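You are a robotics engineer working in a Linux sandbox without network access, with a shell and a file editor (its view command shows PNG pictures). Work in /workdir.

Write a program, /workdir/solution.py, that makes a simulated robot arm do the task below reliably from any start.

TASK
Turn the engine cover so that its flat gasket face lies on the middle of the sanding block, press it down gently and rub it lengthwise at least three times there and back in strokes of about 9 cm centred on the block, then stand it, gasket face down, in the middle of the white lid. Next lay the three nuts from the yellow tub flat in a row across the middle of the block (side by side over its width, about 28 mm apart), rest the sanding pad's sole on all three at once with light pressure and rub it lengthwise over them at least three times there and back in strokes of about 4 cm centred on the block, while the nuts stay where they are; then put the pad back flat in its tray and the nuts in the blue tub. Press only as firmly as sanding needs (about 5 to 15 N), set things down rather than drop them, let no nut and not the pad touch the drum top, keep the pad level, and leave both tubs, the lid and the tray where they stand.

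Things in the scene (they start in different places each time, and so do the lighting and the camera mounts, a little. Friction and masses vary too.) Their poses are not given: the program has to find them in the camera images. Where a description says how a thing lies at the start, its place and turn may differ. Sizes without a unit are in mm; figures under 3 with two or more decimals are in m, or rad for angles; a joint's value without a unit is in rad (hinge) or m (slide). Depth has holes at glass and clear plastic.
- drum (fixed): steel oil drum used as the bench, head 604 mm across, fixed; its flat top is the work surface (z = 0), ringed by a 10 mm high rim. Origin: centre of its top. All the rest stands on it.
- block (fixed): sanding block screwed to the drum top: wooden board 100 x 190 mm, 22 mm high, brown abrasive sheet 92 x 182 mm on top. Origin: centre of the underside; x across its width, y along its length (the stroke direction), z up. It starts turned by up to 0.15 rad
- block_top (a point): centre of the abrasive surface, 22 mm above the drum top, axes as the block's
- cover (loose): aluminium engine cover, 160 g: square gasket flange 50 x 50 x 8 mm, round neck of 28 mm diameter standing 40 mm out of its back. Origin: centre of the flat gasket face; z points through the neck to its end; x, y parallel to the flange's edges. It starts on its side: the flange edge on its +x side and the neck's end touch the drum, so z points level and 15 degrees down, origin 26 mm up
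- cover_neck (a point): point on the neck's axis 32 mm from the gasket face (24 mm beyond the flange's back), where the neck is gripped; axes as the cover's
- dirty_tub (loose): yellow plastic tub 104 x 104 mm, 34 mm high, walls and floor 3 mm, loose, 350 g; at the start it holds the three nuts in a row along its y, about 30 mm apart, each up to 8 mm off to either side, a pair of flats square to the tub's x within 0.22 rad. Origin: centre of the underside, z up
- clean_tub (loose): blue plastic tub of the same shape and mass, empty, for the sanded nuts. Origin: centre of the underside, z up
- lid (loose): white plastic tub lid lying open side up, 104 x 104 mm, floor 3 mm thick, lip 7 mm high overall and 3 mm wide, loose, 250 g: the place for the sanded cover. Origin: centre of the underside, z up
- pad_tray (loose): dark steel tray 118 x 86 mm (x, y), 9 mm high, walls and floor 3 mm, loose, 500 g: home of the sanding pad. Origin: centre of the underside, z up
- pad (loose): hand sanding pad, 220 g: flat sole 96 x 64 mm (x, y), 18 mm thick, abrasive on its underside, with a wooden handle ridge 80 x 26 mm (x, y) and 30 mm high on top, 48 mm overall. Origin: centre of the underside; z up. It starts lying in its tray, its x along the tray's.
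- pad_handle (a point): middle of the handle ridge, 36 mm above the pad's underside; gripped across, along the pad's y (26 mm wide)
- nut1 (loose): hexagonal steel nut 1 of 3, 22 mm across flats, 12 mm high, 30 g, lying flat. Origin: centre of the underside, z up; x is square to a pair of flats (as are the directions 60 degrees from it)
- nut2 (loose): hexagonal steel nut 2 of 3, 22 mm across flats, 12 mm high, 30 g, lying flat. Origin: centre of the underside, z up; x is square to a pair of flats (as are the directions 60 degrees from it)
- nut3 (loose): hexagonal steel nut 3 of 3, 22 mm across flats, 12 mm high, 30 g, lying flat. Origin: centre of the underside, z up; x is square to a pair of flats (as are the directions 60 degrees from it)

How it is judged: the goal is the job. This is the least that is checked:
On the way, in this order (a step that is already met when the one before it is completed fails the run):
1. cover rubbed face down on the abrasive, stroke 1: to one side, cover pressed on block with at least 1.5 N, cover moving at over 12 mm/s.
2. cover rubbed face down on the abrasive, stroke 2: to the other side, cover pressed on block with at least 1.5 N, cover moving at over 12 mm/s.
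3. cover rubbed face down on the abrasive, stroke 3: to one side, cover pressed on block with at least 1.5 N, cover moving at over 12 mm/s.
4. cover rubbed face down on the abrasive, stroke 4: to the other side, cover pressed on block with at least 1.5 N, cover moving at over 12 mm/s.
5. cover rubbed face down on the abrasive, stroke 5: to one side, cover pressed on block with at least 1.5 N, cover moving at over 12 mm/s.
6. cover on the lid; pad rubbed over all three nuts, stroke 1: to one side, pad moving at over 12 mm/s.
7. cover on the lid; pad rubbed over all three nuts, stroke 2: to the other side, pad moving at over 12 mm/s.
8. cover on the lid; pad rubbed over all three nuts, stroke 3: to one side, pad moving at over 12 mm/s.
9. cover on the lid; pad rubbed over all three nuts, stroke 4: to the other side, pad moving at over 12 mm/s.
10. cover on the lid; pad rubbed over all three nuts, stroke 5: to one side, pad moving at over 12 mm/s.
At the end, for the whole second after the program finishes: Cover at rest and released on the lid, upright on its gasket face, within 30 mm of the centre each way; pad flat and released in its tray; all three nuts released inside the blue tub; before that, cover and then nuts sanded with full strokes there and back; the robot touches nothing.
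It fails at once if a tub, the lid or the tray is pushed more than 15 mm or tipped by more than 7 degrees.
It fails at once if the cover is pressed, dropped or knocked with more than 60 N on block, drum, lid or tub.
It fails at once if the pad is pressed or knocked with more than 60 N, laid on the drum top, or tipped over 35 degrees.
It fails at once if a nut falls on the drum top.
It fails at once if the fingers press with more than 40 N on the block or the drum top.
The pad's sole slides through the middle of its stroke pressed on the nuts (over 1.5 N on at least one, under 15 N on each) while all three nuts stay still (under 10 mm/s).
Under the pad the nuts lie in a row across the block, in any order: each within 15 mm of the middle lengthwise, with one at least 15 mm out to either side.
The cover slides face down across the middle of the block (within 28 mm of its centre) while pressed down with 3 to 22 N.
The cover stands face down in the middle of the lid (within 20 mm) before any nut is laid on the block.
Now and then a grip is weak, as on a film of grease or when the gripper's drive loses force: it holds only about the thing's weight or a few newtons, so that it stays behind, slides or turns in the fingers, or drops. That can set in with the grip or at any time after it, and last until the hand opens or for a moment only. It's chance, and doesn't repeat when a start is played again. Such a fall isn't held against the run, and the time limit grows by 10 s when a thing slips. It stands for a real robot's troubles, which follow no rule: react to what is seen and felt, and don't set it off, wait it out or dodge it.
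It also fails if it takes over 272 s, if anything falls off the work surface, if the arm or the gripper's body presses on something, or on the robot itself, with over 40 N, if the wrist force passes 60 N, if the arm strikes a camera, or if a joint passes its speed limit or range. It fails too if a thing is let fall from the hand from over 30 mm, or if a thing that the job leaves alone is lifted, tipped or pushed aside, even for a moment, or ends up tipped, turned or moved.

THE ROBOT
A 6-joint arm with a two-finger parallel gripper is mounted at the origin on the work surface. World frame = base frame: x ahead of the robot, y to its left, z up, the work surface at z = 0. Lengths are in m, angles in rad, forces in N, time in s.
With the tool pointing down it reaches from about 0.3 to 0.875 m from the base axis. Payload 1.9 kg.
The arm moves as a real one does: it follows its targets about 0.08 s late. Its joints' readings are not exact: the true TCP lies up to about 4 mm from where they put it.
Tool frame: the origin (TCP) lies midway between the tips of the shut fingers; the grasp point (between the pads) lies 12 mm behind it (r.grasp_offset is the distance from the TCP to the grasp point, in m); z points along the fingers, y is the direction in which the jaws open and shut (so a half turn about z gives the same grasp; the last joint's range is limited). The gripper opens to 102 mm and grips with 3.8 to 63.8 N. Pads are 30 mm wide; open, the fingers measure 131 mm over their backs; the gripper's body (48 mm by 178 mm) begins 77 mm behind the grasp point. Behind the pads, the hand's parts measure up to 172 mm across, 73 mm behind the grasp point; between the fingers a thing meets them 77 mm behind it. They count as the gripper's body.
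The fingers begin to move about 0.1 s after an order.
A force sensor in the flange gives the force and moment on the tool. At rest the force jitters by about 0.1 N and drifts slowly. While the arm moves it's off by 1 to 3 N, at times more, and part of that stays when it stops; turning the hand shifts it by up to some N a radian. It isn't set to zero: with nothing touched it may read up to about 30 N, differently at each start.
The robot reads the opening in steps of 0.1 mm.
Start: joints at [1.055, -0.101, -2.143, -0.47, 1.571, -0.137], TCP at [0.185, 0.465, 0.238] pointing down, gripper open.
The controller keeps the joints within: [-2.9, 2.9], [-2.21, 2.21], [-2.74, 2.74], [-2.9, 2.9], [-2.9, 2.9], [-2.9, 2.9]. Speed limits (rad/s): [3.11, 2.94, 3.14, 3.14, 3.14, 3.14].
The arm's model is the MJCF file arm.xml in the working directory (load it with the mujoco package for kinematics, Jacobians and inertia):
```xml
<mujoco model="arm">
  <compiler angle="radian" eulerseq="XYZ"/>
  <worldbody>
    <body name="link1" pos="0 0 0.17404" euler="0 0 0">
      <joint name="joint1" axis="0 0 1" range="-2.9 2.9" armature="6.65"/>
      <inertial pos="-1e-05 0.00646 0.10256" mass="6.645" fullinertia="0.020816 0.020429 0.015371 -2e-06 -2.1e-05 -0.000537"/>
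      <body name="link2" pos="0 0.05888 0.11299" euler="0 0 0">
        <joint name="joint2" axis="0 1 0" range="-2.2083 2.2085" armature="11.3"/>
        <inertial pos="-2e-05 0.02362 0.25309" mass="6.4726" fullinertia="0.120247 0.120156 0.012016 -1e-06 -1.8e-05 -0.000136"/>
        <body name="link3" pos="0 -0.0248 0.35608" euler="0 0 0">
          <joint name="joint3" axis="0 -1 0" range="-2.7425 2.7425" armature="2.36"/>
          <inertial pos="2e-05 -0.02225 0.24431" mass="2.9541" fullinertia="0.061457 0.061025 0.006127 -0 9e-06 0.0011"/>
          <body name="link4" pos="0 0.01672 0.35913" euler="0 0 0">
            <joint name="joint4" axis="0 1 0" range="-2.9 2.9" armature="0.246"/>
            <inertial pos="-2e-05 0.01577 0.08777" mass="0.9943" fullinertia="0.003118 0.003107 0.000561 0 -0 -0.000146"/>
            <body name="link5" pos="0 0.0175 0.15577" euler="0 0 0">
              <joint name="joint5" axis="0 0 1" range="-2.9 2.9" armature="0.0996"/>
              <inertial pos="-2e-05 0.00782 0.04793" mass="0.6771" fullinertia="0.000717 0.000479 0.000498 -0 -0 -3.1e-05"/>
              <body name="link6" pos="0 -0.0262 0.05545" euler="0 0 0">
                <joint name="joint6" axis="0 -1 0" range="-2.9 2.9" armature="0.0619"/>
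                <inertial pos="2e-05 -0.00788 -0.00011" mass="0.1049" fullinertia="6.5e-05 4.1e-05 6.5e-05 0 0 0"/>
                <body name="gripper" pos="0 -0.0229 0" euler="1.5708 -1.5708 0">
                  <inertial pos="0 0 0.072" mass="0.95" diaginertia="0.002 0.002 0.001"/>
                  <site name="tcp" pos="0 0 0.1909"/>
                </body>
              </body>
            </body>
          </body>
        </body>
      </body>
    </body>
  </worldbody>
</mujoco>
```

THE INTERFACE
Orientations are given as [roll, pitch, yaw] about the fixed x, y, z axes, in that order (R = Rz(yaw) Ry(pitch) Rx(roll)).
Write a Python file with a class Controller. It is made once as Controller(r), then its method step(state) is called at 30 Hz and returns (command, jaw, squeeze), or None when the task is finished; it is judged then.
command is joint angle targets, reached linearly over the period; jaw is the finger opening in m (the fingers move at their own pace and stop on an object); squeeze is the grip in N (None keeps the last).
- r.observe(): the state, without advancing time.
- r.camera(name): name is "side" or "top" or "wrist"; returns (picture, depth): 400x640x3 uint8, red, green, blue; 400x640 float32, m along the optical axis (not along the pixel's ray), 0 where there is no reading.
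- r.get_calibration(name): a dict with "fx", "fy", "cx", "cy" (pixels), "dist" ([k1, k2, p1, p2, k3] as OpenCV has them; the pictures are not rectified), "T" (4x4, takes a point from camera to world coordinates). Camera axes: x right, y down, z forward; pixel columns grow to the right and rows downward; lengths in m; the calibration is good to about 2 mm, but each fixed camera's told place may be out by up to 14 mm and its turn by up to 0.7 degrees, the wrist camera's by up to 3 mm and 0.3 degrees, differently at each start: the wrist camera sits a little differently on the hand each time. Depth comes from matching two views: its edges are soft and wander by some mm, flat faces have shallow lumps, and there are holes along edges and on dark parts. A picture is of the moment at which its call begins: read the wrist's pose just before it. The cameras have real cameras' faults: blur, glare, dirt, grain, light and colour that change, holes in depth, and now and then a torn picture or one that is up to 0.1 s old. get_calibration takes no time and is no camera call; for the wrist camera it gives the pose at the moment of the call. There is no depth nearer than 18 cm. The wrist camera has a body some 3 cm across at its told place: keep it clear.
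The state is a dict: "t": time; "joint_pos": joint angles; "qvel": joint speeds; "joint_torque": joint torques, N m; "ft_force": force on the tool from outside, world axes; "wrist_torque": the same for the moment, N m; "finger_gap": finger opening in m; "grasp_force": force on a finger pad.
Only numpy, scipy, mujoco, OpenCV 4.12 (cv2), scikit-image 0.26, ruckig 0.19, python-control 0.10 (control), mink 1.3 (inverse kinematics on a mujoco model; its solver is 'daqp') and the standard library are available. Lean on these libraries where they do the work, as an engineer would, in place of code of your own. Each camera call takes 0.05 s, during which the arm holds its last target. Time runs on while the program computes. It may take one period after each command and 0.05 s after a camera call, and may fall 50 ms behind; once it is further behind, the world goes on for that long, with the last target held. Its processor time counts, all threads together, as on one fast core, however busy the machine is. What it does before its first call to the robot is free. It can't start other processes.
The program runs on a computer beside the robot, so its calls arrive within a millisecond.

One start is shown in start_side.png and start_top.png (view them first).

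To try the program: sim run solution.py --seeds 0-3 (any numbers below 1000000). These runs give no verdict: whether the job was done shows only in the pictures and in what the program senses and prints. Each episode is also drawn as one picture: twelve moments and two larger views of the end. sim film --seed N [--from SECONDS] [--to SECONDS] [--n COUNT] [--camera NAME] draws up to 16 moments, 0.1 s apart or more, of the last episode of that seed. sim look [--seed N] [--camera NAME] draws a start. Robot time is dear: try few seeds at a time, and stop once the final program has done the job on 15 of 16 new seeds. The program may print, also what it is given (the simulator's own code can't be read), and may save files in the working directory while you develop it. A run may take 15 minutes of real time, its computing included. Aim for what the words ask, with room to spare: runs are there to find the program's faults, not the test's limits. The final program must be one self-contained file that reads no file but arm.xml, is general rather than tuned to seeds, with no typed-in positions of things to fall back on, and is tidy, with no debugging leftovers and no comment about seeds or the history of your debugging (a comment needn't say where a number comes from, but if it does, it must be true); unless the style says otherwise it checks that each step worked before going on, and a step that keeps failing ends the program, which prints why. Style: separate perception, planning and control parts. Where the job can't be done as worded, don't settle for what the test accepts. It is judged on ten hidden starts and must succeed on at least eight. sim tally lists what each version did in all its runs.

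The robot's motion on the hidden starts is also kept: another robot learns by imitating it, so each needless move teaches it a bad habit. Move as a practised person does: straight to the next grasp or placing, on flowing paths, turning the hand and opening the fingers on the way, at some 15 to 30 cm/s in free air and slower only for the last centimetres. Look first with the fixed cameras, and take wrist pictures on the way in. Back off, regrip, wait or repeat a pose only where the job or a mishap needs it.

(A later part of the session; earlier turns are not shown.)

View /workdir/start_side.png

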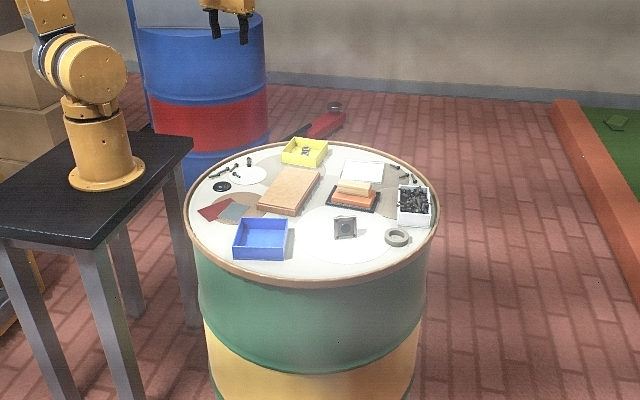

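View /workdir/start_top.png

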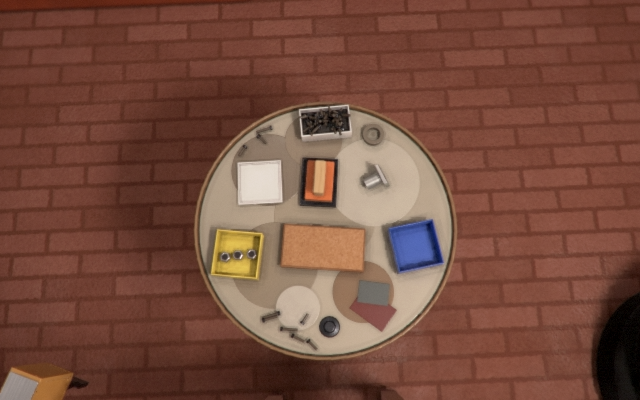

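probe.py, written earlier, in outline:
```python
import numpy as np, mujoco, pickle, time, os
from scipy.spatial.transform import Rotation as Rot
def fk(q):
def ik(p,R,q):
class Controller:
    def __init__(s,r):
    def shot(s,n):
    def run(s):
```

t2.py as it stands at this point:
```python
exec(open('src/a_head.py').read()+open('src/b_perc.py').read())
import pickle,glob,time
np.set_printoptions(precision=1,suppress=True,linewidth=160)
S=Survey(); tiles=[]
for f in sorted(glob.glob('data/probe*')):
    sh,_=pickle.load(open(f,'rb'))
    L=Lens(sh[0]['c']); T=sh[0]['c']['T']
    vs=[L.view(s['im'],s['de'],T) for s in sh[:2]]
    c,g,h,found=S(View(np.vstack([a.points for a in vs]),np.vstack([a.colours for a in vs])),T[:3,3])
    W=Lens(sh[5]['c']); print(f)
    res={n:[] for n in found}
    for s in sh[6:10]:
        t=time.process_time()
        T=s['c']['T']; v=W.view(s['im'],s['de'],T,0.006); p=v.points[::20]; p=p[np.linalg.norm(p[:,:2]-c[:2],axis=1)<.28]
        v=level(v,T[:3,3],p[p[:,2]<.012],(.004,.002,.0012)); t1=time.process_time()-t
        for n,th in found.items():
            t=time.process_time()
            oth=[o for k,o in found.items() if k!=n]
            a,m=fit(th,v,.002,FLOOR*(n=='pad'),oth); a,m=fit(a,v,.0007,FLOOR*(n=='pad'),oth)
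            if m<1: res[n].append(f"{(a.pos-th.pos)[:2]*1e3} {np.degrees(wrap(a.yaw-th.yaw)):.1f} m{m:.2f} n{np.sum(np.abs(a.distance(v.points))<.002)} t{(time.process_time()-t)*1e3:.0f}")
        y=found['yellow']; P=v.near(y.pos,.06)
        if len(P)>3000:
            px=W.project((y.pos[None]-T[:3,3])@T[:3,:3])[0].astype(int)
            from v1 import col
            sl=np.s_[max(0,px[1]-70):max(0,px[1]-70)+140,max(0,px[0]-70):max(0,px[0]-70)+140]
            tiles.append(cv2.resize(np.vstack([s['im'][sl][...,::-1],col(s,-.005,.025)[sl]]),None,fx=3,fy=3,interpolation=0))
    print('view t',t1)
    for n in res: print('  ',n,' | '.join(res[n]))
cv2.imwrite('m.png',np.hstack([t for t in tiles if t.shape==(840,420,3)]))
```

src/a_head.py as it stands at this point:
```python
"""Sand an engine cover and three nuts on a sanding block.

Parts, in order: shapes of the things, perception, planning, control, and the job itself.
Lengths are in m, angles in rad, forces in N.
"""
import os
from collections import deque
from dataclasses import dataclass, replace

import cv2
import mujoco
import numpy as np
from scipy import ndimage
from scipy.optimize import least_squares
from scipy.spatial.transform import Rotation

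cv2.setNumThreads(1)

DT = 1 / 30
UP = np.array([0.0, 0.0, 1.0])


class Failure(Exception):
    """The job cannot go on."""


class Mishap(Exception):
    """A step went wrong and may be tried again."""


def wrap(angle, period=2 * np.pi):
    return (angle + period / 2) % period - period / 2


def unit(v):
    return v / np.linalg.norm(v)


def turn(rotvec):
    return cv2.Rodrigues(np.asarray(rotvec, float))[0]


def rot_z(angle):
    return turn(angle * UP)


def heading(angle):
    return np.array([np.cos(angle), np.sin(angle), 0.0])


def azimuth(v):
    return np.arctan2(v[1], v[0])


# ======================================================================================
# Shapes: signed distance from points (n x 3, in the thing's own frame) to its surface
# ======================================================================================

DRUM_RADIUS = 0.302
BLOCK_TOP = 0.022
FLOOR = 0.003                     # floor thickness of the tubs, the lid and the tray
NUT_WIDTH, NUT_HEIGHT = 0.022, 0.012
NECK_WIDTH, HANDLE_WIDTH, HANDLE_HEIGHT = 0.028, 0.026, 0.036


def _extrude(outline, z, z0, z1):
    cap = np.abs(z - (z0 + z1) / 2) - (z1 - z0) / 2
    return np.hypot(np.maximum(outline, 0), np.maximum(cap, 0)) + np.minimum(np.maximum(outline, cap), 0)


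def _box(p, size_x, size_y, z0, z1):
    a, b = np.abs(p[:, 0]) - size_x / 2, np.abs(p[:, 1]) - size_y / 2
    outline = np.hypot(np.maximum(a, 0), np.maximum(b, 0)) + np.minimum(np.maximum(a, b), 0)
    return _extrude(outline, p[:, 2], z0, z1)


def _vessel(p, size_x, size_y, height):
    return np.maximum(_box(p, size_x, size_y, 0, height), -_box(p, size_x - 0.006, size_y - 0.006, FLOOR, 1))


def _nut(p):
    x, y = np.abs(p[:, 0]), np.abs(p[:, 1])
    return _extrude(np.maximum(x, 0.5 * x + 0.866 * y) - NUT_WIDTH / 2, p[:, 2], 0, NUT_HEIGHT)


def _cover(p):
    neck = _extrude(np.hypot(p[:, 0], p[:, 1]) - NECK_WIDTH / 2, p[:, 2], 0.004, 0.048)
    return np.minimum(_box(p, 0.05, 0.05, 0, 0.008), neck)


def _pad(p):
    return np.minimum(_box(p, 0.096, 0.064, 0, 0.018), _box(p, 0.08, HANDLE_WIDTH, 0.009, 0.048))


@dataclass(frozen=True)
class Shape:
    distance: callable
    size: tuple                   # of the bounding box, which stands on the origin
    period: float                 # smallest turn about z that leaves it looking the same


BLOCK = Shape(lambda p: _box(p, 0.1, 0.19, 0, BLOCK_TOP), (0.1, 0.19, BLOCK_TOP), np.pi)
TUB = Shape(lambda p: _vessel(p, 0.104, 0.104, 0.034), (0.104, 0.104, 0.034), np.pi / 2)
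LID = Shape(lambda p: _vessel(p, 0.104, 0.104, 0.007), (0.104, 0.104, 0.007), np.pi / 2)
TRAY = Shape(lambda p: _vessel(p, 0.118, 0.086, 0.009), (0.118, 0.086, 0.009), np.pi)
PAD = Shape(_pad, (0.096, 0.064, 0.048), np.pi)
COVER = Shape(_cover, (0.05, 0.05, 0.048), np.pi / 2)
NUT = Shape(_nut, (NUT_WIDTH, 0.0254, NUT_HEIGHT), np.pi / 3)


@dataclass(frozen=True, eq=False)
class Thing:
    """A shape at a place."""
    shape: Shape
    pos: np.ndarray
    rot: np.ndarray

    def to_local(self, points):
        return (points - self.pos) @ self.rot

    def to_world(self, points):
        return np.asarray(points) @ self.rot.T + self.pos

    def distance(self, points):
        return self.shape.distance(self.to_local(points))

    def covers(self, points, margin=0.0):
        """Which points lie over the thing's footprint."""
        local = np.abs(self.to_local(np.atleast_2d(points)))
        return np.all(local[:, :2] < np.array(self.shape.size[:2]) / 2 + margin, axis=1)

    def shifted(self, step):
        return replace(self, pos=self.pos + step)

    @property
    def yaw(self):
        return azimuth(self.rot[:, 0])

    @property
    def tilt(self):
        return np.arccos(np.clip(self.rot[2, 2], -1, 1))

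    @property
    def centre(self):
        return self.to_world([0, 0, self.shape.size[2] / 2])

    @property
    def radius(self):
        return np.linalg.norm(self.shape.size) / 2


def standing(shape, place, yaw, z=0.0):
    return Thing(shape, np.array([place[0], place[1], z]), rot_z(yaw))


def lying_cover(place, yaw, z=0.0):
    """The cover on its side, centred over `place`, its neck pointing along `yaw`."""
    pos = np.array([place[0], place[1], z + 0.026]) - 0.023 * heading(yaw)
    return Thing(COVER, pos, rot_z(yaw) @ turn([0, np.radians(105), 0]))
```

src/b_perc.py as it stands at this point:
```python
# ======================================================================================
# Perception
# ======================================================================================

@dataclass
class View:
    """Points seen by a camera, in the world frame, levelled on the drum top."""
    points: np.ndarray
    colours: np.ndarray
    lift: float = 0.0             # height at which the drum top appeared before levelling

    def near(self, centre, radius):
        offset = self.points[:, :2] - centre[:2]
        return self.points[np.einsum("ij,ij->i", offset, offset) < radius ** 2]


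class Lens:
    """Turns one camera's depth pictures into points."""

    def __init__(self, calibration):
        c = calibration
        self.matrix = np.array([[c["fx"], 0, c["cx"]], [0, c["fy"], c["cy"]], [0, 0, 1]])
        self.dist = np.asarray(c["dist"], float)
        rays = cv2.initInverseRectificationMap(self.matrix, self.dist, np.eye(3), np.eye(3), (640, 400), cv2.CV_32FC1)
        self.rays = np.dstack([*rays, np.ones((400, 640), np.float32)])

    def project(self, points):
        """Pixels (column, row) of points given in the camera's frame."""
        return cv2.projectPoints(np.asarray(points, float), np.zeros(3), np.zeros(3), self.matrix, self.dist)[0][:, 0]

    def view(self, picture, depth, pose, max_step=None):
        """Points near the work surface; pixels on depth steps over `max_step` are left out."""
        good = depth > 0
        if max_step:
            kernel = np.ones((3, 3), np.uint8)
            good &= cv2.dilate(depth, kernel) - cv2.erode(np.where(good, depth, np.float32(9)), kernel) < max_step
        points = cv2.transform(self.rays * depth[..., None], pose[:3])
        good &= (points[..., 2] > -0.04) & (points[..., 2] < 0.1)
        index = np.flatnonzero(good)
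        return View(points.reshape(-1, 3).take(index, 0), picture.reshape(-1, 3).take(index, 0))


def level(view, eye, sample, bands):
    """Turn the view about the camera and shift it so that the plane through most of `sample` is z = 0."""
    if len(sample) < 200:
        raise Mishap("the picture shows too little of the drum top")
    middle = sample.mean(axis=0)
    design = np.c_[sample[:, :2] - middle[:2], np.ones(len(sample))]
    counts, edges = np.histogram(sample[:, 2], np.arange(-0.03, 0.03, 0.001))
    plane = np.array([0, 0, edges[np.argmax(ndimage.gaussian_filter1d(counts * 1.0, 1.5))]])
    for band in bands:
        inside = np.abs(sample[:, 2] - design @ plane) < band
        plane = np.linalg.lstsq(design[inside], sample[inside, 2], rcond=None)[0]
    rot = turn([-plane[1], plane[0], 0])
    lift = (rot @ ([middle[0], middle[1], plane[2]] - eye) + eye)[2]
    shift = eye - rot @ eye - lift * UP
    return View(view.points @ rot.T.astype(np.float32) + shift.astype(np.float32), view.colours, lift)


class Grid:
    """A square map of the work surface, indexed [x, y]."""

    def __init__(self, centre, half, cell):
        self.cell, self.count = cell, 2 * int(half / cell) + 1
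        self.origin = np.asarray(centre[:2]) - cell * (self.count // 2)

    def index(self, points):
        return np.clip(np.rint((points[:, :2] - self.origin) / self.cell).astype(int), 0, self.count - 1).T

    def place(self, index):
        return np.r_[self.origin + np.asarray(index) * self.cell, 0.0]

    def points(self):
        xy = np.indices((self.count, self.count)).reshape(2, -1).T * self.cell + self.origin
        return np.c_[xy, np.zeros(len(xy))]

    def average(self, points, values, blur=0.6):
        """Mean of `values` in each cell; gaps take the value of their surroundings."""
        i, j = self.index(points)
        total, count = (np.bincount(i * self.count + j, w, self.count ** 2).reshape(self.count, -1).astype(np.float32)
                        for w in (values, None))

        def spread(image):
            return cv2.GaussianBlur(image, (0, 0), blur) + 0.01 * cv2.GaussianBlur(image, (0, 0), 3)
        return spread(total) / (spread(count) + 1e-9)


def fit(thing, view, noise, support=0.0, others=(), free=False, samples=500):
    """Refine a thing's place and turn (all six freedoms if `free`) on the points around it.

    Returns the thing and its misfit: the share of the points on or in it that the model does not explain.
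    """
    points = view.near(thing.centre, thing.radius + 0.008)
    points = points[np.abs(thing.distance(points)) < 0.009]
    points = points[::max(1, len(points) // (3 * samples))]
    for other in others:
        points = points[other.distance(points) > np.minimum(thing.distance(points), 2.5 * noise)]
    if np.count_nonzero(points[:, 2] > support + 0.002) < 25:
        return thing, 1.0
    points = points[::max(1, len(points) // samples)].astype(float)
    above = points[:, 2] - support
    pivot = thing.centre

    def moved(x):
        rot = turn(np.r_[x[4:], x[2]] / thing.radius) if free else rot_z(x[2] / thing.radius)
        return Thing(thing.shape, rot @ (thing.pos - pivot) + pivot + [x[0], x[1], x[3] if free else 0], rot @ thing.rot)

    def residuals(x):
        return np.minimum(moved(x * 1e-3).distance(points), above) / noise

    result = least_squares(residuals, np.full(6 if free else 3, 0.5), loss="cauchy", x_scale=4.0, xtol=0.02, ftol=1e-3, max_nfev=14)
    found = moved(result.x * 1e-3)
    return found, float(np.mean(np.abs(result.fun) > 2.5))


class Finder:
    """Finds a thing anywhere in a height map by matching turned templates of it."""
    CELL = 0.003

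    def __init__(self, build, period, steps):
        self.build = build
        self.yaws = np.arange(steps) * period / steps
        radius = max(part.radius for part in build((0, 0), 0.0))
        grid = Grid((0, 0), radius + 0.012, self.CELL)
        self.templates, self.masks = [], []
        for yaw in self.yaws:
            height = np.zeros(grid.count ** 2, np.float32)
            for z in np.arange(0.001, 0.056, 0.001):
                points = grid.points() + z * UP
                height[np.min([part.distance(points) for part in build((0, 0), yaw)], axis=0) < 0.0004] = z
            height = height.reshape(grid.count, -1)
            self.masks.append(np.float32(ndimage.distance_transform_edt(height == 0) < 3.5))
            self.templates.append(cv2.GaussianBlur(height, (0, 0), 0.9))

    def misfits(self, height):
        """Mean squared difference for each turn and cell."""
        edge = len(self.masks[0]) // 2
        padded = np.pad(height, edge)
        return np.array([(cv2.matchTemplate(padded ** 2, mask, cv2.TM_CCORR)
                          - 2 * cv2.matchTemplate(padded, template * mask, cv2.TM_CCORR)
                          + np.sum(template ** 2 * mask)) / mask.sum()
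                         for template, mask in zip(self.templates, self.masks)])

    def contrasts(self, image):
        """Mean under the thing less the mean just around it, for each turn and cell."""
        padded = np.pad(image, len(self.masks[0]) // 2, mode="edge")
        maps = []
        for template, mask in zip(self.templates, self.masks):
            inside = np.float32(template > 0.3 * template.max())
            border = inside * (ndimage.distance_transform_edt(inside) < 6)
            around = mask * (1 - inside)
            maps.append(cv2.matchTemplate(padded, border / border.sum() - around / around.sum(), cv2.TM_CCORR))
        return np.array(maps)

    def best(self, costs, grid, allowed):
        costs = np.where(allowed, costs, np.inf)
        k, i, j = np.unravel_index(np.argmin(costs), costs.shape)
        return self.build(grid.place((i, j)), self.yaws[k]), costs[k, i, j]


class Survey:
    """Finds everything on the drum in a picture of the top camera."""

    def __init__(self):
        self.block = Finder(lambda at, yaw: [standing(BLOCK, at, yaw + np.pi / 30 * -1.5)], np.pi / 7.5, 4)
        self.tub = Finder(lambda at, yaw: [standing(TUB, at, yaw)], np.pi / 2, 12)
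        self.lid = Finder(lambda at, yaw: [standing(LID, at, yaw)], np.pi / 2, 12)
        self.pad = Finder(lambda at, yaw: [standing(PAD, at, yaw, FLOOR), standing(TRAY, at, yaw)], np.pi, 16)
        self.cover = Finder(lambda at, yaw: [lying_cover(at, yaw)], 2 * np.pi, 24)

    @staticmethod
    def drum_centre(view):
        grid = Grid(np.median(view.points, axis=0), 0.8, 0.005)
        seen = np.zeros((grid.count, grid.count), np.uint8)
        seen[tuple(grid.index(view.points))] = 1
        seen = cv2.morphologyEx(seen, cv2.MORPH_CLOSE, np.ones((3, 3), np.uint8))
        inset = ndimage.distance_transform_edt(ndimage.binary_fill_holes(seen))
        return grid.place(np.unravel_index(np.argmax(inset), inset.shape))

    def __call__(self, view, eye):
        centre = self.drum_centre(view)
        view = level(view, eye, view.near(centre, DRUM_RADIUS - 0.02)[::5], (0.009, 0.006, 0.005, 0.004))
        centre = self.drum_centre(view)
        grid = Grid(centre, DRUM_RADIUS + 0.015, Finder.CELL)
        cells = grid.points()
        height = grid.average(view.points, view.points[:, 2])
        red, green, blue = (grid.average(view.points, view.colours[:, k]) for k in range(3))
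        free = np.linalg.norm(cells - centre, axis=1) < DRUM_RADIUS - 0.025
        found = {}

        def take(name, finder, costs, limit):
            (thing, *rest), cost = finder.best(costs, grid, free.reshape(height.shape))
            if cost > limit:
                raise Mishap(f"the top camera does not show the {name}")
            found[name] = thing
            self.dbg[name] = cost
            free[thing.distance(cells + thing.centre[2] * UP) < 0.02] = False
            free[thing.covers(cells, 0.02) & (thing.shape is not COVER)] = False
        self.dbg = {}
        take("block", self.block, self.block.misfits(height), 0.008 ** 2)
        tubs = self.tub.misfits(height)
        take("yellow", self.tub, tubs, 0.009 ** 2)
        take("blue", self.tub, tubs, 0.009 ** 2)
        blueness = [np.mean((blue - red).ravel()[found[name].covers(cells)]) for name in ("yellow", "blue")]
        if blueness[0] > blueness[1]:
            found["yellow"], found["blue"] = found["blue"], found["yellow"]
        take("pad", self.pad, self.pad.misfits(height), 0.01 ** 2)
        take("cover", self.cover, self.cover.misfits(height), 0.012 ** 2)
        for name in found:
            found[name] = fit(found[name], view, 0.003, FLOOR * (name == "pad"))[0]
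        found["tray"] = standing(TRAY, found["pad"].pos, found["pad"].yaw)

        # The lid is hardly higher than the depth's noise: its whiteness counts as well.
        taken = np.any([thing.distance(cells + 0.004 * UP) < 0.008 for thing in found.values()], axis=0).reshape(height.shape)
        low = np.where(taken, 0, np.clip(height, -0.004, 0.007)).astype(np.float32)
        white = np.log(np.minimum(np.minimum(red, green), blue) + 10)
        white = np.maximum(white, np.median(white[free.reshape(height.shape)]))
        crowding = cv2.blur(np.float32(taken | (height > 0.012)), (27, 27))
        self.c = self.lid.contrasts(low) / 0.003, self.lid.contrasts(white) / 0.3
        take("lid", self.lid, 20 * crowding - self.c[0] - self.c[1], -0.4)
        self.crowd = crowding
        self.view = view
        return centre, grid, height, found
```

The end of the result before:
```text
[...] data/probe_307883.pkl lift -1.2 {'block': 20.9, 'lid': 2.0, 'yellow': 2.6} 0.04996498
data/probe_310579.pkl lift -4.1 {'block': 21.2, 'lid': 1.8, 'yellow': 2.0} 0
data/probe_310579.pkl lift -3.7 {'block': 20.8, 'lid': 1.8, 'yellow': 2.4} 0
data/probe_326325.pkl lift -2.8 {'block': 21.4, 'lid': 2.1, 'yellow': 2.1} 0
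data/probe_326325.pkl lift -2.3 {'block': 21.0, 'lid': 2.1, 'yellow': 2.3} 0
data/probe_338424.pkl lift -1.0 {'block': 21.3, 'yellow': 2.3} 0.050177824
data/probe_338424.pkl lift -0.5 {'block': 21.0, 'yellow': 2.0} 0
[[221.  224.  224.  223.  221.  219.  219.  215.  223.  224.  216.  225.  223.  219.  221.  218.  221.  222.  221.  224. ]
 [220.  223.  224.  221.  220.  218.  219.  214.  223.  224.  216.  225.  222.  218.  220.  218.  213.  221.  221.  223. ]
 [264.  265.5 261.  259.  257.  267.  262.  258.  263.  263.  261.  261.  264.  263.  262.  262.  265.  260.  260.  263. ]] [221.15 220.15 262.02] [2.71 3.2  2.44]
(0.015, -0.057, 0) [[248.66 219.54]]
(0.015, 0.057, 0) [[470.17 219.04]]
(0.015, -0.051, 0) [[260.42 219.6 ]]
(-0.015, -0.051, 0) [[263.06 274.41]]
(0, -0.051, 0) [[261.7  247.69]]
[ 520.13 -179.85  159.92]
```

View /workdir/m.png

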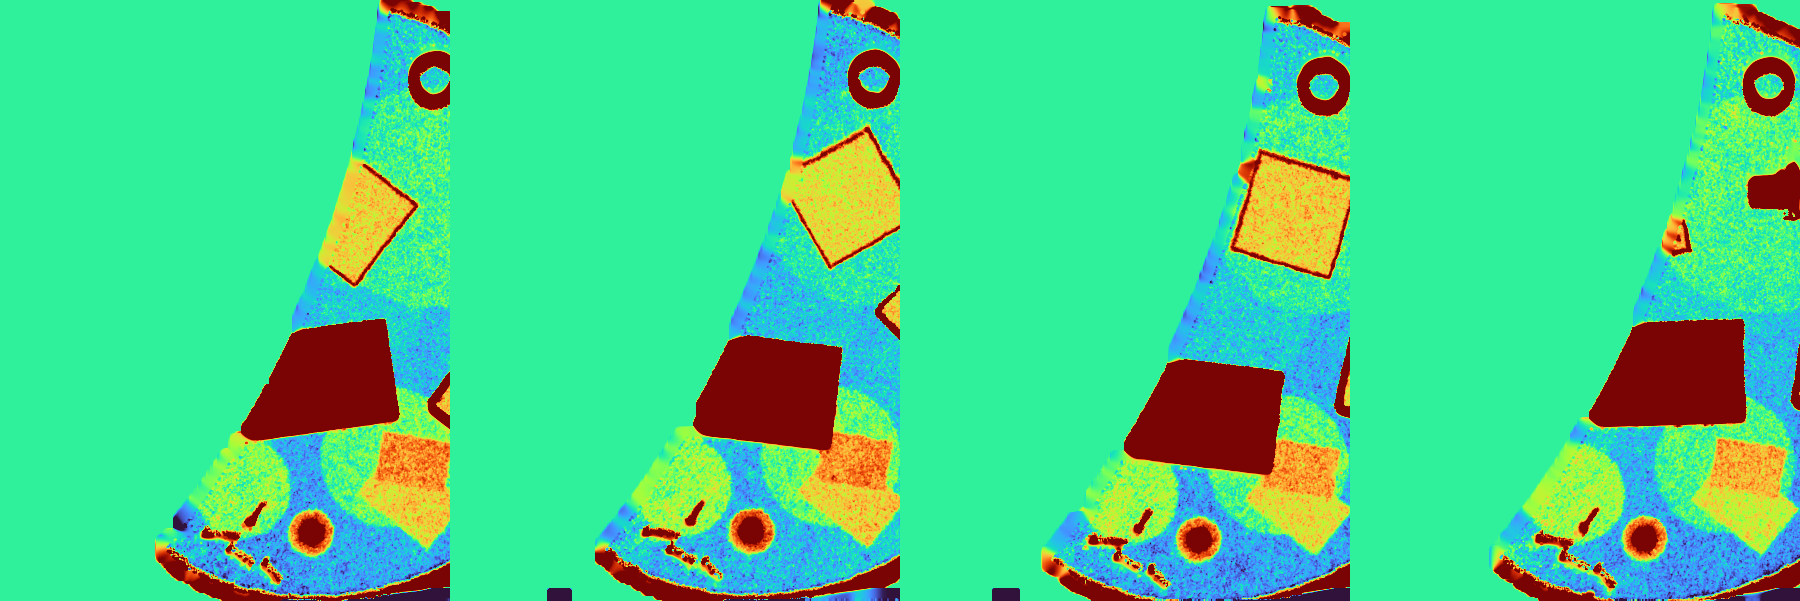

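```bash
cd /workdir; python - <<'E'
s=open('src/a_head.py').read()
a=s.index('def _extrude'); b=s.index('@dataclass(frozen=True, eq=False)')
s=s[:a]+'''def _rectangle(size_x, size_y):
    def outline(p):
        a, b = np.abs(p[:, 0]) - size_x / 2, np.abs(p[:, 1]) - size_y / 2
        return np.hypot(np.maximum(a, 0), np.maximum(b, 0)) + np.minimum(np.maximum(a, b), 0)
    return outline


def _hexagon(p):
    x, y = np.abs(p[:, 0]), np.abs(p[:, 1])
    return np.maximum(x, 0.5 * x + 0.866 * y) - NUT_WIDTH / 2


def _neck(p):
    return np.hypot(p[:, 0], p[:, 1]) - NECK_WIDTH / 2


def _prism(p, outline, z0, z1):
    side, cap = outline(p), np.abs(p[:, 2] - (z0 + z1) / 2) - (z1 - z0) / 2
    return np.hypot(np.maximum(side, 0), np.maximum(cap, 0)) + np.minimum(np.maximum(side, cap), 0)


@dataclass(frozen=True)
class Shape:
    size: tuple                   # of the bounding box, which stands on the origin
    prisms: tuple                 # (outline, height) of the parts, each standing on the origin
    hollow: callable = None       # outline of a vessel's inside

    def distance(self, p):
        solid = np.min([_prism(p, outline, 0, height) for outline, height in self.prisms], axis=0)
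        return np.maximum(solid, -_prism(p, self.hollow, FLOOR, 1)) if self.hollow else solid


def _vessel(x, y, height):
    return Shape((x, y, height), ((_rectangle(x, y), height),), _rectangle(x - 0.006, y - 0.006))


BLOCK = Shape((0.1, 0.19, BLOCK_TOP), ((_rectangle(0.1, 0.19), BLOCK_TOP),))
PAD = Shape((0.096, 0.064, 0.048), ((_rectangle(0.096, 0.064), 0.018), (_rectangle(0.08, HANDLE_WIDTH), 0.048)))
COVER = Shape((0.05, 0.05, 0.048), ((_rectangle(0.05, 0.05), 0.008), (_neck, 0.048)))
NUT = Shape((NUT_WIDTH, 0.0254, NUT_HEIGHT), ((_hexagon, NUT_HEIGHT),))
TUB, LID, TRAY = _vessel(0.104, 0.104, 0.034), _vessel(0.104, 0.104, 0.007), _vessel(0.118, 0.086, 0.009)


'''+s[b:]
s=s.replace('''    def covers(self, points, margin=0.0):
        """Which points lie over the thing's footprint."""
        local = np.abs(self.to_local(np.atleast_2d(points)))
        return np.all(local[:, :2] < np.array(self.shape.size[:2]) / 2 + margin, axis=1)
''','''    def covers(self, points, margin=0.0):
        """Which points lie over the footprint of the thing's bounding box."""
        axes = rot_z(self.yaw)[:2, :2]
        half = np.abs(axes.T @ self.rot[:2]) @ self.shape.size / 2 + margin
        local = np.abs((np.atleast_2d(points)[:, :2] - self.centre[:2]) @ axes)
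        return (local[:, 0] < half[0]) & (local[:, 1] < half[1])

    def outline_points(self):
        """Corners and edge middles of the bounding box."""
        steps = np.indices((3, 3, 2)).reshape(3, -1).T * [0.5, 0.5, 1] - [0.5, 0.5, 0]
        points = steps * self.shape.size
        if self.shape is COVER:
            points[points[:, 2] > 0, :2] *= NECK_WIDTH / COVER.size[0]
        return self.to_world(points)
''')
s=s.replace('''    @property
    def radius(self):''','''    @property
    def top(self):
        return self.centre[2] + np.abs(self.rot[2]) @ self.shape.size / 2

    @property
    def radius(self):''')
s=s.replace("DRUM_RADIUS = 0.302\n","DRUM_RADIUS, DRUM_RIM = 0.302, 0.01\n")
open('src/a_head.py','w').write(s)

s=open('src/b_perc.py').read()
s=s.replace('''    colours: np.ndarray
''','''    eye: np.ndarray
    colours: np.ndarray = None
''')
s=s.replace('''def view(self, picture, depth, pose, max_step=None):''','''def view(self, depth, pose, picture=None, max_step=None):''')
s=s.replace('''        return View(points.reshape(-1, 3).take(index, 0), picture.reshape(-1, 3).take(index, 0))
''','''        colours = None if picture is None else picture.reshape(-1, 3).take(index, 0)
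        return View(points.reshape(-1, 3).take(index, 0), pose[:3, 3], colours)
''')
s=s.replace('def level(view, eye, sample, bands):','def level(view, sample, bands):').replace('''    middle = sample.mean(axis=0)
''','''    eye, middle = view.eye, sample.mean(axis=0)
''').replace("plane[2]] - eye) + eye)[2]\n","plane[2]] - eye) + eye)[2] - PAINT\n").replace("shift.astype(np.float32), view.colours, lift)","shift.astype(np.float32), eye - lift * UP, view.colours, lift)")
s=s.replace('''@dataclass
class View''','''PAINT = 0.0009                    # stains and scraps make the drum top look this much higher than it is


@dataclass
class View''')
a=s.index('def fit('); b=s.index('class Finder')
s=s[:a]+'''def _refine(thing, residuals, freedoms):
    """Move a thing so as to lessen `residuals(thing)`; what the data leave open stays as it was."""
    pivot, radius = thing.centre, thing.radius

    def moved(x):
        dx, dy, spin, dz, roll, pitch = np.r_[x - 1, np.zeros(6 - freedoms)] * 1e-3
        rot = turn(np.array([roll, pitch, spin]) / radius)
        return Thing(thing.shape, rot @ (thing.pos - pivot) + pivot + [dx, dy, dz], rot @ thing.rot)

    result = least_squares(lambda x: np.r_[residuals(moved(x)), 0.1 * (x - 1)], np.ones(freedoms),
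                           loss="cauchy", xtol=0.02, ftol=1e-3, max_nfev=12)
    return moved(result.x), result.fun[:-freedoms]


def _thin(points, count):
    return points[::len(points) // count + 1].astype(float)


def fit_surface(thing, view, noise, others=(), free=False):
    """Fit a thing's surface to the points around it: place and turn, or all six freedoms if `free`.

    Returns the thing and the share of these points that it does not explain.
    """
    points = _thin(view.near(thing.centre, thing.radius + 0.008), 5000)
    points = _thin(points[np.abs(thing.distance(points)) < 0.009], 1200)
    for other in others:
        points = points[other.distance(points) > np.minimum(thing.distance(points), 2.5 * noise)]
    points = _thin(points[points[:, 2] > (FLOOR + 0.001 if thing.shape.hollow else 0.003)], 450)
    if len(points) < 25:
        return thing, 1.0
    found, residuals = _refine(thing, lambda t: t.distance(points) / noise, 6 if free else 3)
    return found, float(np.mean(np.abs(residuals) > 2.5))


def fit_outline(thing, view, noise, others=(), reach=0.009):
    """Fit the outlines of a level thing's flat tops: rays that end on a top lie inside, those that pass it outside.

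    Returns the thing and the share of the rays near an outline that lie on its wrong side.
    """
    points = _thin(view.near(thing.centre, thing.radius + 0.02), 7000)
    for other in others:
        points = points[other.distance(points) > 0.002]  if other.top > thing.top - 0.004 else points
    layers = []
    for outline, height in thing.shape.prisms:
        top = thing.pos[2] + height
        rays = points[points[:, 2] < top + 0.004]
        side = np.where(rays[:, 2] > top - 0.0035, 1, -1)
        rays = rays + (view.eye - rays) * ((top - rays[:, 2]) / (view.eye[2] - rays[:, 2]))[:, None]
        close = np.flatnonzero(np.abs(outline(thing.to_local(rays))) < reach)
        close = close[::len(close) // 900 + 1]
        layers.append((outline, rays[close], side[close]))
    sides = np.concatenate([side for _, _, side in layers])
    if min(np.sum(sides > 0), np.sum(sides < 0)) < 20:
        return thing, 1.0

    def residuals(t):
        return np.concatenate([np.logaddexp(0, 2 * side * outline(t.to_local(rays)) / noise) / 2 for outline, rays, side in layers])

    found, wrong = _refine(thing, residuals, 3)
    return found, float(np.mean(wrong > 1.5))


def fit(thing, view, noise, others=()):
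    by_outline = thing.shape in (BLOCK, PAD, NUT)
    return (fit_outline if by_outline else fit_surface)(thing, view, noise, others)


'''+s[b:]
a=s.index('class Survey')
s=s[:a]+'''class Survey:
    """Finds everything on the drum in a view of the top camera."""

    def __init__(self):
        self.block = Finder(lambda at, yaw: [standing(BLOCK, at, yaw)], np.linspace(-0.2, 0.2, 5))
        self.tub = Finder(lambda at, yaw: [standing(TUB, at, yaw)], np.arange(12) * np.pi / 24)
        self.lid = Finder(lambda at, yaw: [standing(LID, at, yaw)], np.arange(12) * np.pi / 24)
        self.pad = Finder(lambda at, yaw: [standing(PAD, at, yaw, FLOOR), standing(TRAY, at, yaw)], np.arange(18) * np.pi / 18)
        self.cover = Finder(lambda at, yaw: [lying_cover(at, yaw)], np.arange(24) * np.pi / 12)

    @staticmethod
    def drum_centre(view):
        grid = Grid(np.median(view.points, axis=0), 0.8, 0.005)
        seen = np.zeros((grid.count, grid.count), np.uint8)
        seen[tuple(grid.index(view.points))] = 1
        seen = cv2.morphologyEx(seen, cv2.MORPH_CLOSE, np.ones((3, 3), np.uint8))
        inset = ndimage.distance_transform_edt(ndimage.binary_fill_holes(seen))
        return grid.place(np.unravel_index(np.argmax(inset), inset.shape))

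    def __call__(self, view):
        centre = self.drum_centre(view)
        view = level(view, view.near(centre, DRUM_RADIUS - 0.02)[::5], (0.009, 0.006, 0.005, 0.004))
        grid = Grid(centre, DRUM_RADIUS + 0.015, Finder.CELL)
        cells = grid.points()
        from_centre = np.linalg.norm(cells - centre, axis=1).reshape(grid.count, -1)
        height = np.where(from_centre < DRUM_RADIUS, grid.average(view.points, view.points[:, 2]), np.float32(0))
        red, green, blue = (grid.average(view.points, view.colours[:, k]) for k in range(3))
        free = from_centre < DRUM_RADIUS - 0.025
        things = {}

        def footprint(thing, margin):
            return thing.covers(cells, margin).reshape(free.shape)

        def take(name, finder, costs, limit):
            thing, cost = finder.best(costs, grid, free)
            if cost > limit:
                raise Mishap(f"the top camera does not show the {name}")
            things[name] = thing if name == "lid" else fit(thing, view, 0.003)[0]
            free[footprint(thing, 0.015)] = False
            return cost

        take("block", self.block, self.block.misfits(height), 0.008 ** 2)
        tubs = self.tub.misfits(height)
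        take("yellow tub", self.tub, tubs, 0.009 ** 2)
        take("blue tub", self.tub, tubs, 0.009 ** 2)
        blueness = [np.mean((blue - red)[footprint(things[name], 0)]) for name in ("yellow tub", "blue tub")]
        if blueness[0] > blueness[1]:
            things["yellow tub"], things["blue tub"] = things["blue tub"], things["yellow tub"]
        take("pad", self.pad, self.pad.misfits(height), 0.01 ** 2)
        things["tray"] = standing(TRAY, things["pad"].pos, things["pad"].yaw)
        take("cover", self.cover, self.cover.misfits(height), 0.014 ** 2)

        # The lid stands hardly higher than the depth's noise, so its whiteness counts as well.
        taken = np.any([footprint(thing, 0.007) for thing in things.values()], axis=0)
        low = np.where(taken, np.float32(0), np.clip(height, -0.004, 0.007))
        white = np.log(np.minimum(np.minimum(red, green), blue) + 10)
        white -= np.median(white[free])
        unlike = np.float32(taken | (height > 0.012) | (white < -0.3) | (from_centre > DRUM_RADIUS - 0.01))
        evidence = self.lid.contrasts(low / 0.003 + np.maximum(white, 0) / 0.3) - 6 * cv2.blur(unlike, (25, 25))
        self.evidence = evidence
        lid_is_plain = take("lid", self.lid, -evidence, -0.25) < -0.9

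        # The nuts lie in a row along one of the yellow tub's axes: make that its y.
        tub = things["yellow tub"]
        inside = tub.covers(view.points, -0.012)
        local = tub.to_local(view.points[inside & (view.points[:, 2] > 0.009)])
        if np.sum(local[:, 0] ** 2) > np.sum(local[:, 1] ** 2):
            things["yellow tub"] = standing(TUB, tub.pos, tub.yaw + np.pi / 2)

        clutter = np.where(taken | footprint(things["lid"], 0.007), np.float32(0), cv2.GaussianBlur(height, (0, 0), 0.8))
        clutter[clutter < 0.0045] = 0
        clutter[from_centre > DRUM_RADIUS - 0.012] = np.maximum(clutter, DRUM_RIM)[from_centre > DRUM_RADIUS - 0.012]
        return Scene(centre, grid, height, clutter, things, lid_is_plain)


class Scene:
    """What is known about the things on the drum."""
    FIXTURES = ("block", "yellow tub", "blue tub", "lid", "tray")
    NOISE = 0.0009                # of the wrist camera's points

    def __init__(self, centre, grid, height, clutter, things, lid_is_plain):
        self.centre, self.grid, self.height, self.clutter = centre, grid, height, clutter
        self.things, self.lid_is_plain = things, lid_is_plain
        self.nuts = []
        self.registered = False
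        self._spread = {}

    def all(self, but=None):
        return [thing for thing in [*self.things.values(), *self.nuts] if thing is not but]

    def remove(self, thing):
        self.things = {name: other for name, other in self.things.items() if other is not thing}
        self.nuts = [nut for nut in self.nuts if nut is not thing]

    def clutter_height(self, points, margin):
        if margin not in self._spread:
            size = 2 * round(margin / self.grid.cell) + 1
            self._spread[margin] = cv2.dilate(self.clutter, cv2.getStructuringElement(cv2.MORPH_ELLIPSE, (size, size)))
        return self._spread[margin][tuple(self.grid.index(points))]

    def skyline(self, points, margin, but=None):
        """Height of the highest thing within `margin` of each point."""
        heights = self.clutter_height(points, margin)
        for thing in self.all(but):
            inside = thing.covers(points, margin)
            if thing.shape.hollow:
                heights = np.maximum(heights, np.where(thing.covers(points, -0.003 - margin), FLOOR, inside * thing.top))
            else:
                heights = np.maximum(heights, inside * thing.top)
        return heights

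    def support(self, points):
        """Height of the surface on which a thing at each point would rest."""
        heights = np.zeros(len(points))
        for name in self.FIXTURES:
            heights[self.things[name].covers(points)] = BLOCK_TOP if name == "block" else FLOOR
        return heights

    def level(self, view):
        sample = view.points[::25]
        sample = sample[np.linalg.norm(sample[:, :2] - self.centre[:2], axis=1) < DRUM_RADIUS - 0.02]
        return level(view, sample[self.skyline(sample, 0.006) == 0], (0.004, 0.002, 0.0013))

    def register(self, view):
        """Shift all that the top camera saw to where the wrist camera sees it."""
        points = view.near(self.centre, DRUM_RADIUS)
        raised = points[:, 2] > 0.007
        points = np.vstack([_thin(points[raised], 700), _thin(points[~raised], 1200)])
        i, j = np.clip(self.grid.index(points), 8, self.grid.count - 9)
        steps = np.arange(-8, 9)
        under = self.height[i - steps[:, None, None], j - steps[:, None]]
        cost = np.minimum(np.abs(under - points[:, 2]), 0.012).mean(axis=2)
        cost = cv2.resize(cost, None, fx=5, fy=5, interpolation=cv2.INTER_CUBIC)
        shift = np.r_[(np.array(np.unravel_index(np.argmin(cost), cost.shape)) - 42) / 5 * self.grid.cell, 0]
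        self.things = {name: thing.shifted(shift) for name, thing in self.things.items()}
        self.centre, self.grid.origin = self.centre + shift, self.grid.origin + shift[:2]
        self.registered = True

    def in_sight(self, thing, view):
        """Share of the thing's footprint on which the view has points."""
        points = view.points[::12]
        local = thing.to_local(points[thing.covers(points)])
        half = np.array(thing.shape.size[:2]) / 2
        return np.mean(np.histogram2d(local[:, 0], local[:, 1], 6, np.c_[-half, half])[0] > 0)

    def refine(self, name, view):
        """Update a thing from a wrist view; tells whether it was seen about where it was expected."""
        thing = self.things[name]
        found, misfit = fit(thing, view, self.NOISE, self.all(but=thing))
        if np.linalg.norm(found.centre - thing.centre) > 0.003:
            found, misfit = fit(found, view, self.NOISE, self.all(but=thing))
        if misfit < 0.25:
            self.things[name] = found
        return misfit < 0.25

    def strays(self, view, centre, radius):
        """Points near a place that belong to no known thing but the nuts."""
        points = view.near(centre, radius)
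        points = points[points[:, 2] > 0.006]
        for thing in self.things.values():
            points = points[thing.distance(points) > 0.0035]
        return points[points[:, 2] > self.clutter_height(points, 0.006) * 1.3]

    def spot_nuts(self, view, centre, radius):
        """First guesses at the nuts that lie flat near a place."""
        points = self.strays(view, centre, radius)
        points = points[np.abs(points[:, 2] - self.support(points) - NUT_HEIGHT) < 0.0025]
        grid = Grid(centre, radius + 0.01, 0.001)
        tops = np.zeros((grid.count, grid.count), np.uint8)
        tops[tuple(grid.index(points))] = 1
        tops = cv2.morphologyEx(tops, cv2.MORPH_CLOSE, np.ones((3, 3), np.uint8))
        disc = cv2.getStructuringElement(cv2.MORPH_ELLIPSE, (23, 23)).astype(np.float32)
        fill = cv2.filter2D(np.float32(tops), -1, disc / disc.sum())
        nuts = []
        while fill.max() > 0.45 and len(nuts) < 3:
            i, j = np.unravel_index(np.argmax(fill), fill.shape)
            cv2.circle(fill, (int(j), int(i)), 19, 0, -1)
            place = grid.place((i, j))
            around = (points[:, :2] - place[:2]) @ [1, 1j]
            corners = around[(np.abs(around) > 0.009) & (np.abs(around) < 0.0135)]
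            yaw = np.angle(np.sum(np.exp(6j * np.angle(corners)))) / 6 + np.pi / 6
            nuts.append(standing(NUT, place, yaw, self.support(place[None])[0]))
        return nuts


class WristCamera:
    """The wrist camera, its mount corrected by where it shows the fingertips."""

    def __init__(self, calibration):
        self.lens = Lens(calibration)
        self.offsets = []

    def calibrate(self, depth, pose, tip, rot, gap):
        """The fingers are too near to have depth, so their outline is the edge of a hole."""
        def pixel(point):
            local = (tip + rot @ point - pose[:3, 3]) @ pose[:3, :3]
            return np.r_[self.lens.project([local])[0], local[2]]

        hole = cv2.medianBlur(np.uint8(depth < 0.19), 3)
        errors = []
        for side in (-1, 1):
            column, row, distance = pixel([FINGER_WIDTH / 2, side * (gap / 2 + 0.006), 0])
            c, r = int(column), int(row)
            errors.append(r - 14.5 + np.median(np.sum(1 - hole[r - 14:r + 14, c - 28:c - 4], axis=0)) - row)
        column, row, _ = pixel([0, -gap / 2, 0])
        c, r = int(column), int(row)
        sideways = c - 14.5 + np.median(np.sum(hole[r - 14:r + 14, c - 14:c + 14], axis=1)) - column
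        error = np.array([sideways, np.mean(errors)])
        if abs(errors[0] - errors[1]) < 3 and np.abs(error).max() < 11:
            self.offsets.append(-error * distance / np.diag(self.lens.matrix)[:2])

    def view(self, depth, pose):
        pose = pose.copy()
        if self.offsets:
            pose[:3, 3] += pose[:3, :2] @ np.median(self.offsets, axis=0)
        return self.lens.view(depth, pose, max_step=0.008)


'''
s=s.replace('''    def __init__(self, build, period, steps):
        self.build = build
        self.yaws = np.arange(steps) * period / steps
''','''    def __init__(self, build, yaws):
        self.build, self.yaws = build, yaws
''').replace("self.yaws[k]), costs","self.yaws[k])[0], costs")
open('src/b_perc.py','w').write(s)
s=open('src/a_head.py').read()
s=s.replace("HANDLE_HEIGHT = 0.028, 0.026, 0.036\n","HANDLE_HEIGHT = 0.028, 0.026, 0.036\nFINGER_WIDTH, FINGER_THICKNESS = 0.03, 0.015\nFINGERTIP = 0.0115                # how far the tips reach beyond the grasp point\n")
open('src/a_head.py','w').write(s)
E
cat > t2.py <<'E'
exec(open('src/a_head.py').read()+open('src/b_perc.py').read())
import pickle,glob,time
from probe import fk
np.set_printoptions(precision=1,suppress=True,linewidth=160)
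S=Survey(); tiles=[]
def survey(sh):
    L=Lens(sh[0]['c']); T=sh[0]['c']['T']
    vs=[L.view(s['de'],T,s['im']) for s in sh[:2]]
    return S(View(np.vstack([a.points for a in vs]),T[:3,3],np.vstack([a.colours for a in vs])))
for f in sorted(glob.glob('data/top*')):
    sc=survey(pickle.load(open(f,'rb'))); e=S.evidence.max(0); far=(np.linalg.norm(sc.grid.points()-sc.things['lid'].pos,axis=1)>.04)&(np.linalg.norm(sc.grid.points()-sc.centre,axis=1)<.277)
    print('%.2f/%.2f'%(e.ravel()[~far&(np.linalg.norm(sc.grid.points()-sc.centre,axis=1)<.277)].max(),e.ravel()[far].max()),end=' ')
print()
for f in sorted(glob.glob('data/probe*')):
    sh,_=pickle.load(open(f,'rb')); sc=survey(sh); found=dict(sc.things)
    W=WristCamera(sh[5]['c']); print(f)
    for s in sh[5:10]: W.calibrate(s['de'],s['c']['T'],*fk(s['st']['joint_pos']),s['st']['finger_gap'])
    print(np.array(W.offsets).T*1e3)
    res={n:[] for n in found}
    for s in sh[6:10]:
        sc=survey(sh)
        t=time.process_time(); v=sc.level(W.view(s['de'],s['c']['T'])); t1=time.process_time(); sc.register(v);t2=time.process_time()
        print('  shift',(sc.things['block'].pos-found['block'].pos)*1e3,'t %.0f %.0f'%((t1-t)*1e3,(t2-t1)*1e3))
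        for n,th in found.items():
            t=time.process_time(); vis=sc.in_sight(sc.things[n],v)
            if vis>.35:
                ok=sc.refine(n,v); a=sc.things[n]; t=time.process_time()-t; m=fit(a,v,sc.NOISE,sc.all(a))[1]
                res[n].append(f"{(a.pos-th.pos)[:2]*1e3} {np.degrees(wrap(a.yaw-th.yaw)):.1f} m{m:.2f} v{vis:.2f} t{t*1e3:.0f}")
        t=time.process_time(); y=sc.things['yellow tub']; ns=sc.spot_nuts(v,y.pos,.07); t=time.process_time()-t
        for n in ns:
            t1=time.process_time();a,m=fit_outline(n,v,.0007,[k for k in ns if k is not n],.004)
            print('     nut',y.to_local(a.pos)*1e3,(a.pos-n.pos)*1e3,'%.1f %.1f'%tuple(np.degrees(wrap(np.array([n.yaw,a.yaw])-y.yaw,np.pi/3))),round(m,3),'t %.0f %.0f'%(t*1e3,(time.process_time()-t1)*1e3))
    for n in res: print('  ',n,' | '.join(res[n]))
E
OMP_NUM_THREADS=1 OPENBLAS_NUM_THREADS=1 python t2.py
```

```text
1.51/0.57 0.72/0.45 1.75/0.72 1.33/0.56 0.42/0.36 1.22/0.49 1.46/0.56 1.47/0.56 0.39/0.36 1.38/0.46 1.46/0.56 1.34/0.71 1.72/0.69 1.51/0.68 1.42/0.62 1.41/0.70 1.73/0.68 1.73/0.63 1.26/0.73 1.33/0.66 
data/probe_307883.pkl
[[ 1.6  1.3  1.5  2.   1.5]
 [-1.3 -1.3 -1.3 -1.3 -1.3]]
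  shift [ 2.4 -4.2  0. ] t 4 6
  shift [ 1.8 -4.8  0. ] t 5 6
  shift [ 3.6 -4.8  0. ] t 5 7
  shift [ 3.  -7.2  0. ] t 5 7
     nut [ 1.5 -1.   3. ] [-0.3  0.6  0. ] 6.7 0.7 0.0 t 5 6
     nut [ 3.5 30.2  3. ] [-0.1 -0.2  0. ] 1.0 1.3 0.0 t 5 4
     nut [  1.2 -30.3   3. ] [ 0.1 -0.1  0. ] 10.3 13.8 0.0 t 5 5
   block [ 4.8 -7.5] 0.4 m0.02 v1.00 t9 | [ 5.9 -6.5] -1.1 m0.02 v0.69 t9
   yellow tub [ 4.2 -5.9] 0.3 m0.09 v0.89 t6
   blue tub [ 3.5 -3. ] -0.4 m0.07 v1.00 t5 | [ 3.3 -4.7] -0.3 m0.03 v1.00 t6
   pad [ 5.2 -5.9] -0.4 m0.00 v0.61 t9 | [ 4.3 -7.4] -0.5 m0.00 v0.94 t9
   tray [ 4.9 -9.6] -1.2 m0.01 v0.61 t12 | [ 5.1 -8.9] -1.1 m0.02 v0.97 t6
   cover [-0.4 -3.7] -3.4 m0.01 v0.39 t5 | [ 1.  -3.9] -1.7 m0.02 v0.56 t5
   lid [ 2.2 -3.9] 0.2 m0.00 v1.00 t5 | [ 2.2 -5.1] 0.9 m0.01 v0.58 t6
data/probe_310579.pkl
[[-1.4 -3.2 -0.9 -1.4 -1. ]
 [ 1.1  1.2  1.1  1.2  1.1]]
  shift [-2.4  3.6  0. ] t 4 5
  shift [-0.6  2.4  0. ] t 5 6
  shift [2.4 3.6 0. ] t 5 7
  shift [ 1.8 -1.2  0. ] t 5 7
     nut [0.1 0.6 3. ] [-0.4  0.5  0. ] 4.7 8.5 0.0 t 4 4
     nut [ 0.4 29.2  3. ] [-0.5 -0.1  0. ] -10.0 -12.0 0.0 t 4 5
     nut [  3.8 -30.5   3. ] [ 0.4 -0.8  0. ] 5.6 5.9 0.0 t 4 5
   block [ 2.4 -2.7] 1.4 m0.00 v1.00 t15 | [2.2 1.4] 1.5 m0.01 v0.67 t8
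   yellow tub [3.9 3.1] 0.1 m0.05 v0.42 t6 | [4.9 1.6] 0.4 m0.06 v1.00 t10
   blue tub [-2.   4.4] 0.8 m0.08 v1.00 t6 | [0.3 0.1] 0.4 m0.03 v1.00 t6
   pad [-2.1  5.3] 2.4 m0.00 v0.83 t6 | [-1.7  3. ] 1.9 m0.00 v1.00 t7
   tray [-1.1  3. ] 0.8 m0.02 v0.94 t5 | [-1.9  1.6] 0.6 m0.01 v1.00 t5
   cover [0.7 3.9] 1.6 m0.00 v0.89 t5 | [0.5 1.9] 3.2 m0.01 v0.69 t5
   lid [3.4 3.1] -0.5 m0.01 v1.00 t5 | [3.5 2. ] -0.3 m0.02 v1.00 t10
data/probe_326325.pkl
[[-1.1 -0.9 -0.9 -0.9 -1. ]
 [-2.1 -1.5 -2.1 -2.1 -2.1]]
  shift [-9.6  4.8  0. ] t 4 5
  shift [-9.6  4.2  0. ] t 5 6
  shift [-6.6  2.4  0. ] t 6 7
  shift [-5.4  1.8  0. ] t 5 7
     nut [ -2.5 -30.1   3. ] [-0.1 -0.2  0. ] 1.1 0.8 0.0 t 5 5
     nut [ 4.9 -1.1  3. ] [0.5 0.1 0. ] 7.7 8.6 0.0 t 5 5
     nut [ 0.2 28.7  3. ] [-0.4  0.   0. ] -10.4 -9.3 0.0 t 5 5
   block [-6.1  1.9] 0.6 m0.01 v1.00 t9 | [-5.8  3.1] 0.7 m0.01 v0.72 t8
   yellow tub [-6.5  2.6] 0.2 m0.06 v1.00 t6
   blue tub [-8.  3.] 0.2 m0.04 v1.00 t8 | [-8.3  1.8] 0.4 m0.05 v1.00 t7
   pad [-7.7  6.2] 1.0 m0.00 v0.86 t6 | [-7.4  5.9] 1.0 m0.00 v1.00 t14
   tray [-5.2  4.1] 0.4 m0.00 v0.78 t10 | [-5.1  3.1] 0.2 m0.00 v1.00 t11
   cover [-4.4  0.6] 3.3 m0.01 v0.94 t5
   lid [-6.3  3.2] -1.4 m0.02 v1.00 t6 | [-5.4  2.8] -1.7 m0.02 v1.00 t6
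data/probe_338424.pkl
[[-0.4  0.  -0.5  0.  -3. ]
 [-0.4 -0.1 -0.3 -0.3 -0.3]]
  shift [-8.4  7.2  0. ] t 4 5
  shift [-7.2  6.   0. ] t 5 6
  shift [-4.2  4.8  0. ] t 5 7
  shift [-4.8  2.4  0. ] t 5 7
     nut [  4.4 -30.5   3. ] [-0.1 -0.2  0. ] 5.9 6.0 0.0 t 5 5
     nut [ 1.5 -0.4  3. ] [ 0.6 -0.4  0. ] 9.5 8.1 0.0 t 5 5
     nut [ 0.4 28.1  3. ] [-0.2  0.4  0. ] 6.4 4.9 0.0 t 5 5
   block [-4.3  1.3] 0.4 m0.01 v1.00 t15 | [-4.3  4.7] -0.7 m0.03 v0.72 t15
   yellow tub [-5.   2.7] -1.0 m0.04 v1.00 t6
   blue tub [-6.8  7.8] 1.2 m0.08 v1.00 t7 | [-6.7  4.3] 1.6 m0.03 v1.00 t6
   pad [-4.7  5.7] 0.1 m0.00 v0.42 t6 | [-4.6  3.5] 0.1 m0.00 v1.00 t8
   tray [-6.3  5.7] -0.9 m0.00 v0.50 t6 | [-5.6  4.9] -0.5 m0.02 v1.00 t6
   cover [-5.3  4.9] 0.5 m0.03 v0.58 t5 | [-4.9  2.9] 1.1 m0.02 v0.53 t5
   lid [-6.8  4.6] 0.8 m0.03 v1.00 t10 | [-6.9  4. ] 0.7 m0.01 v1.00 t7
```

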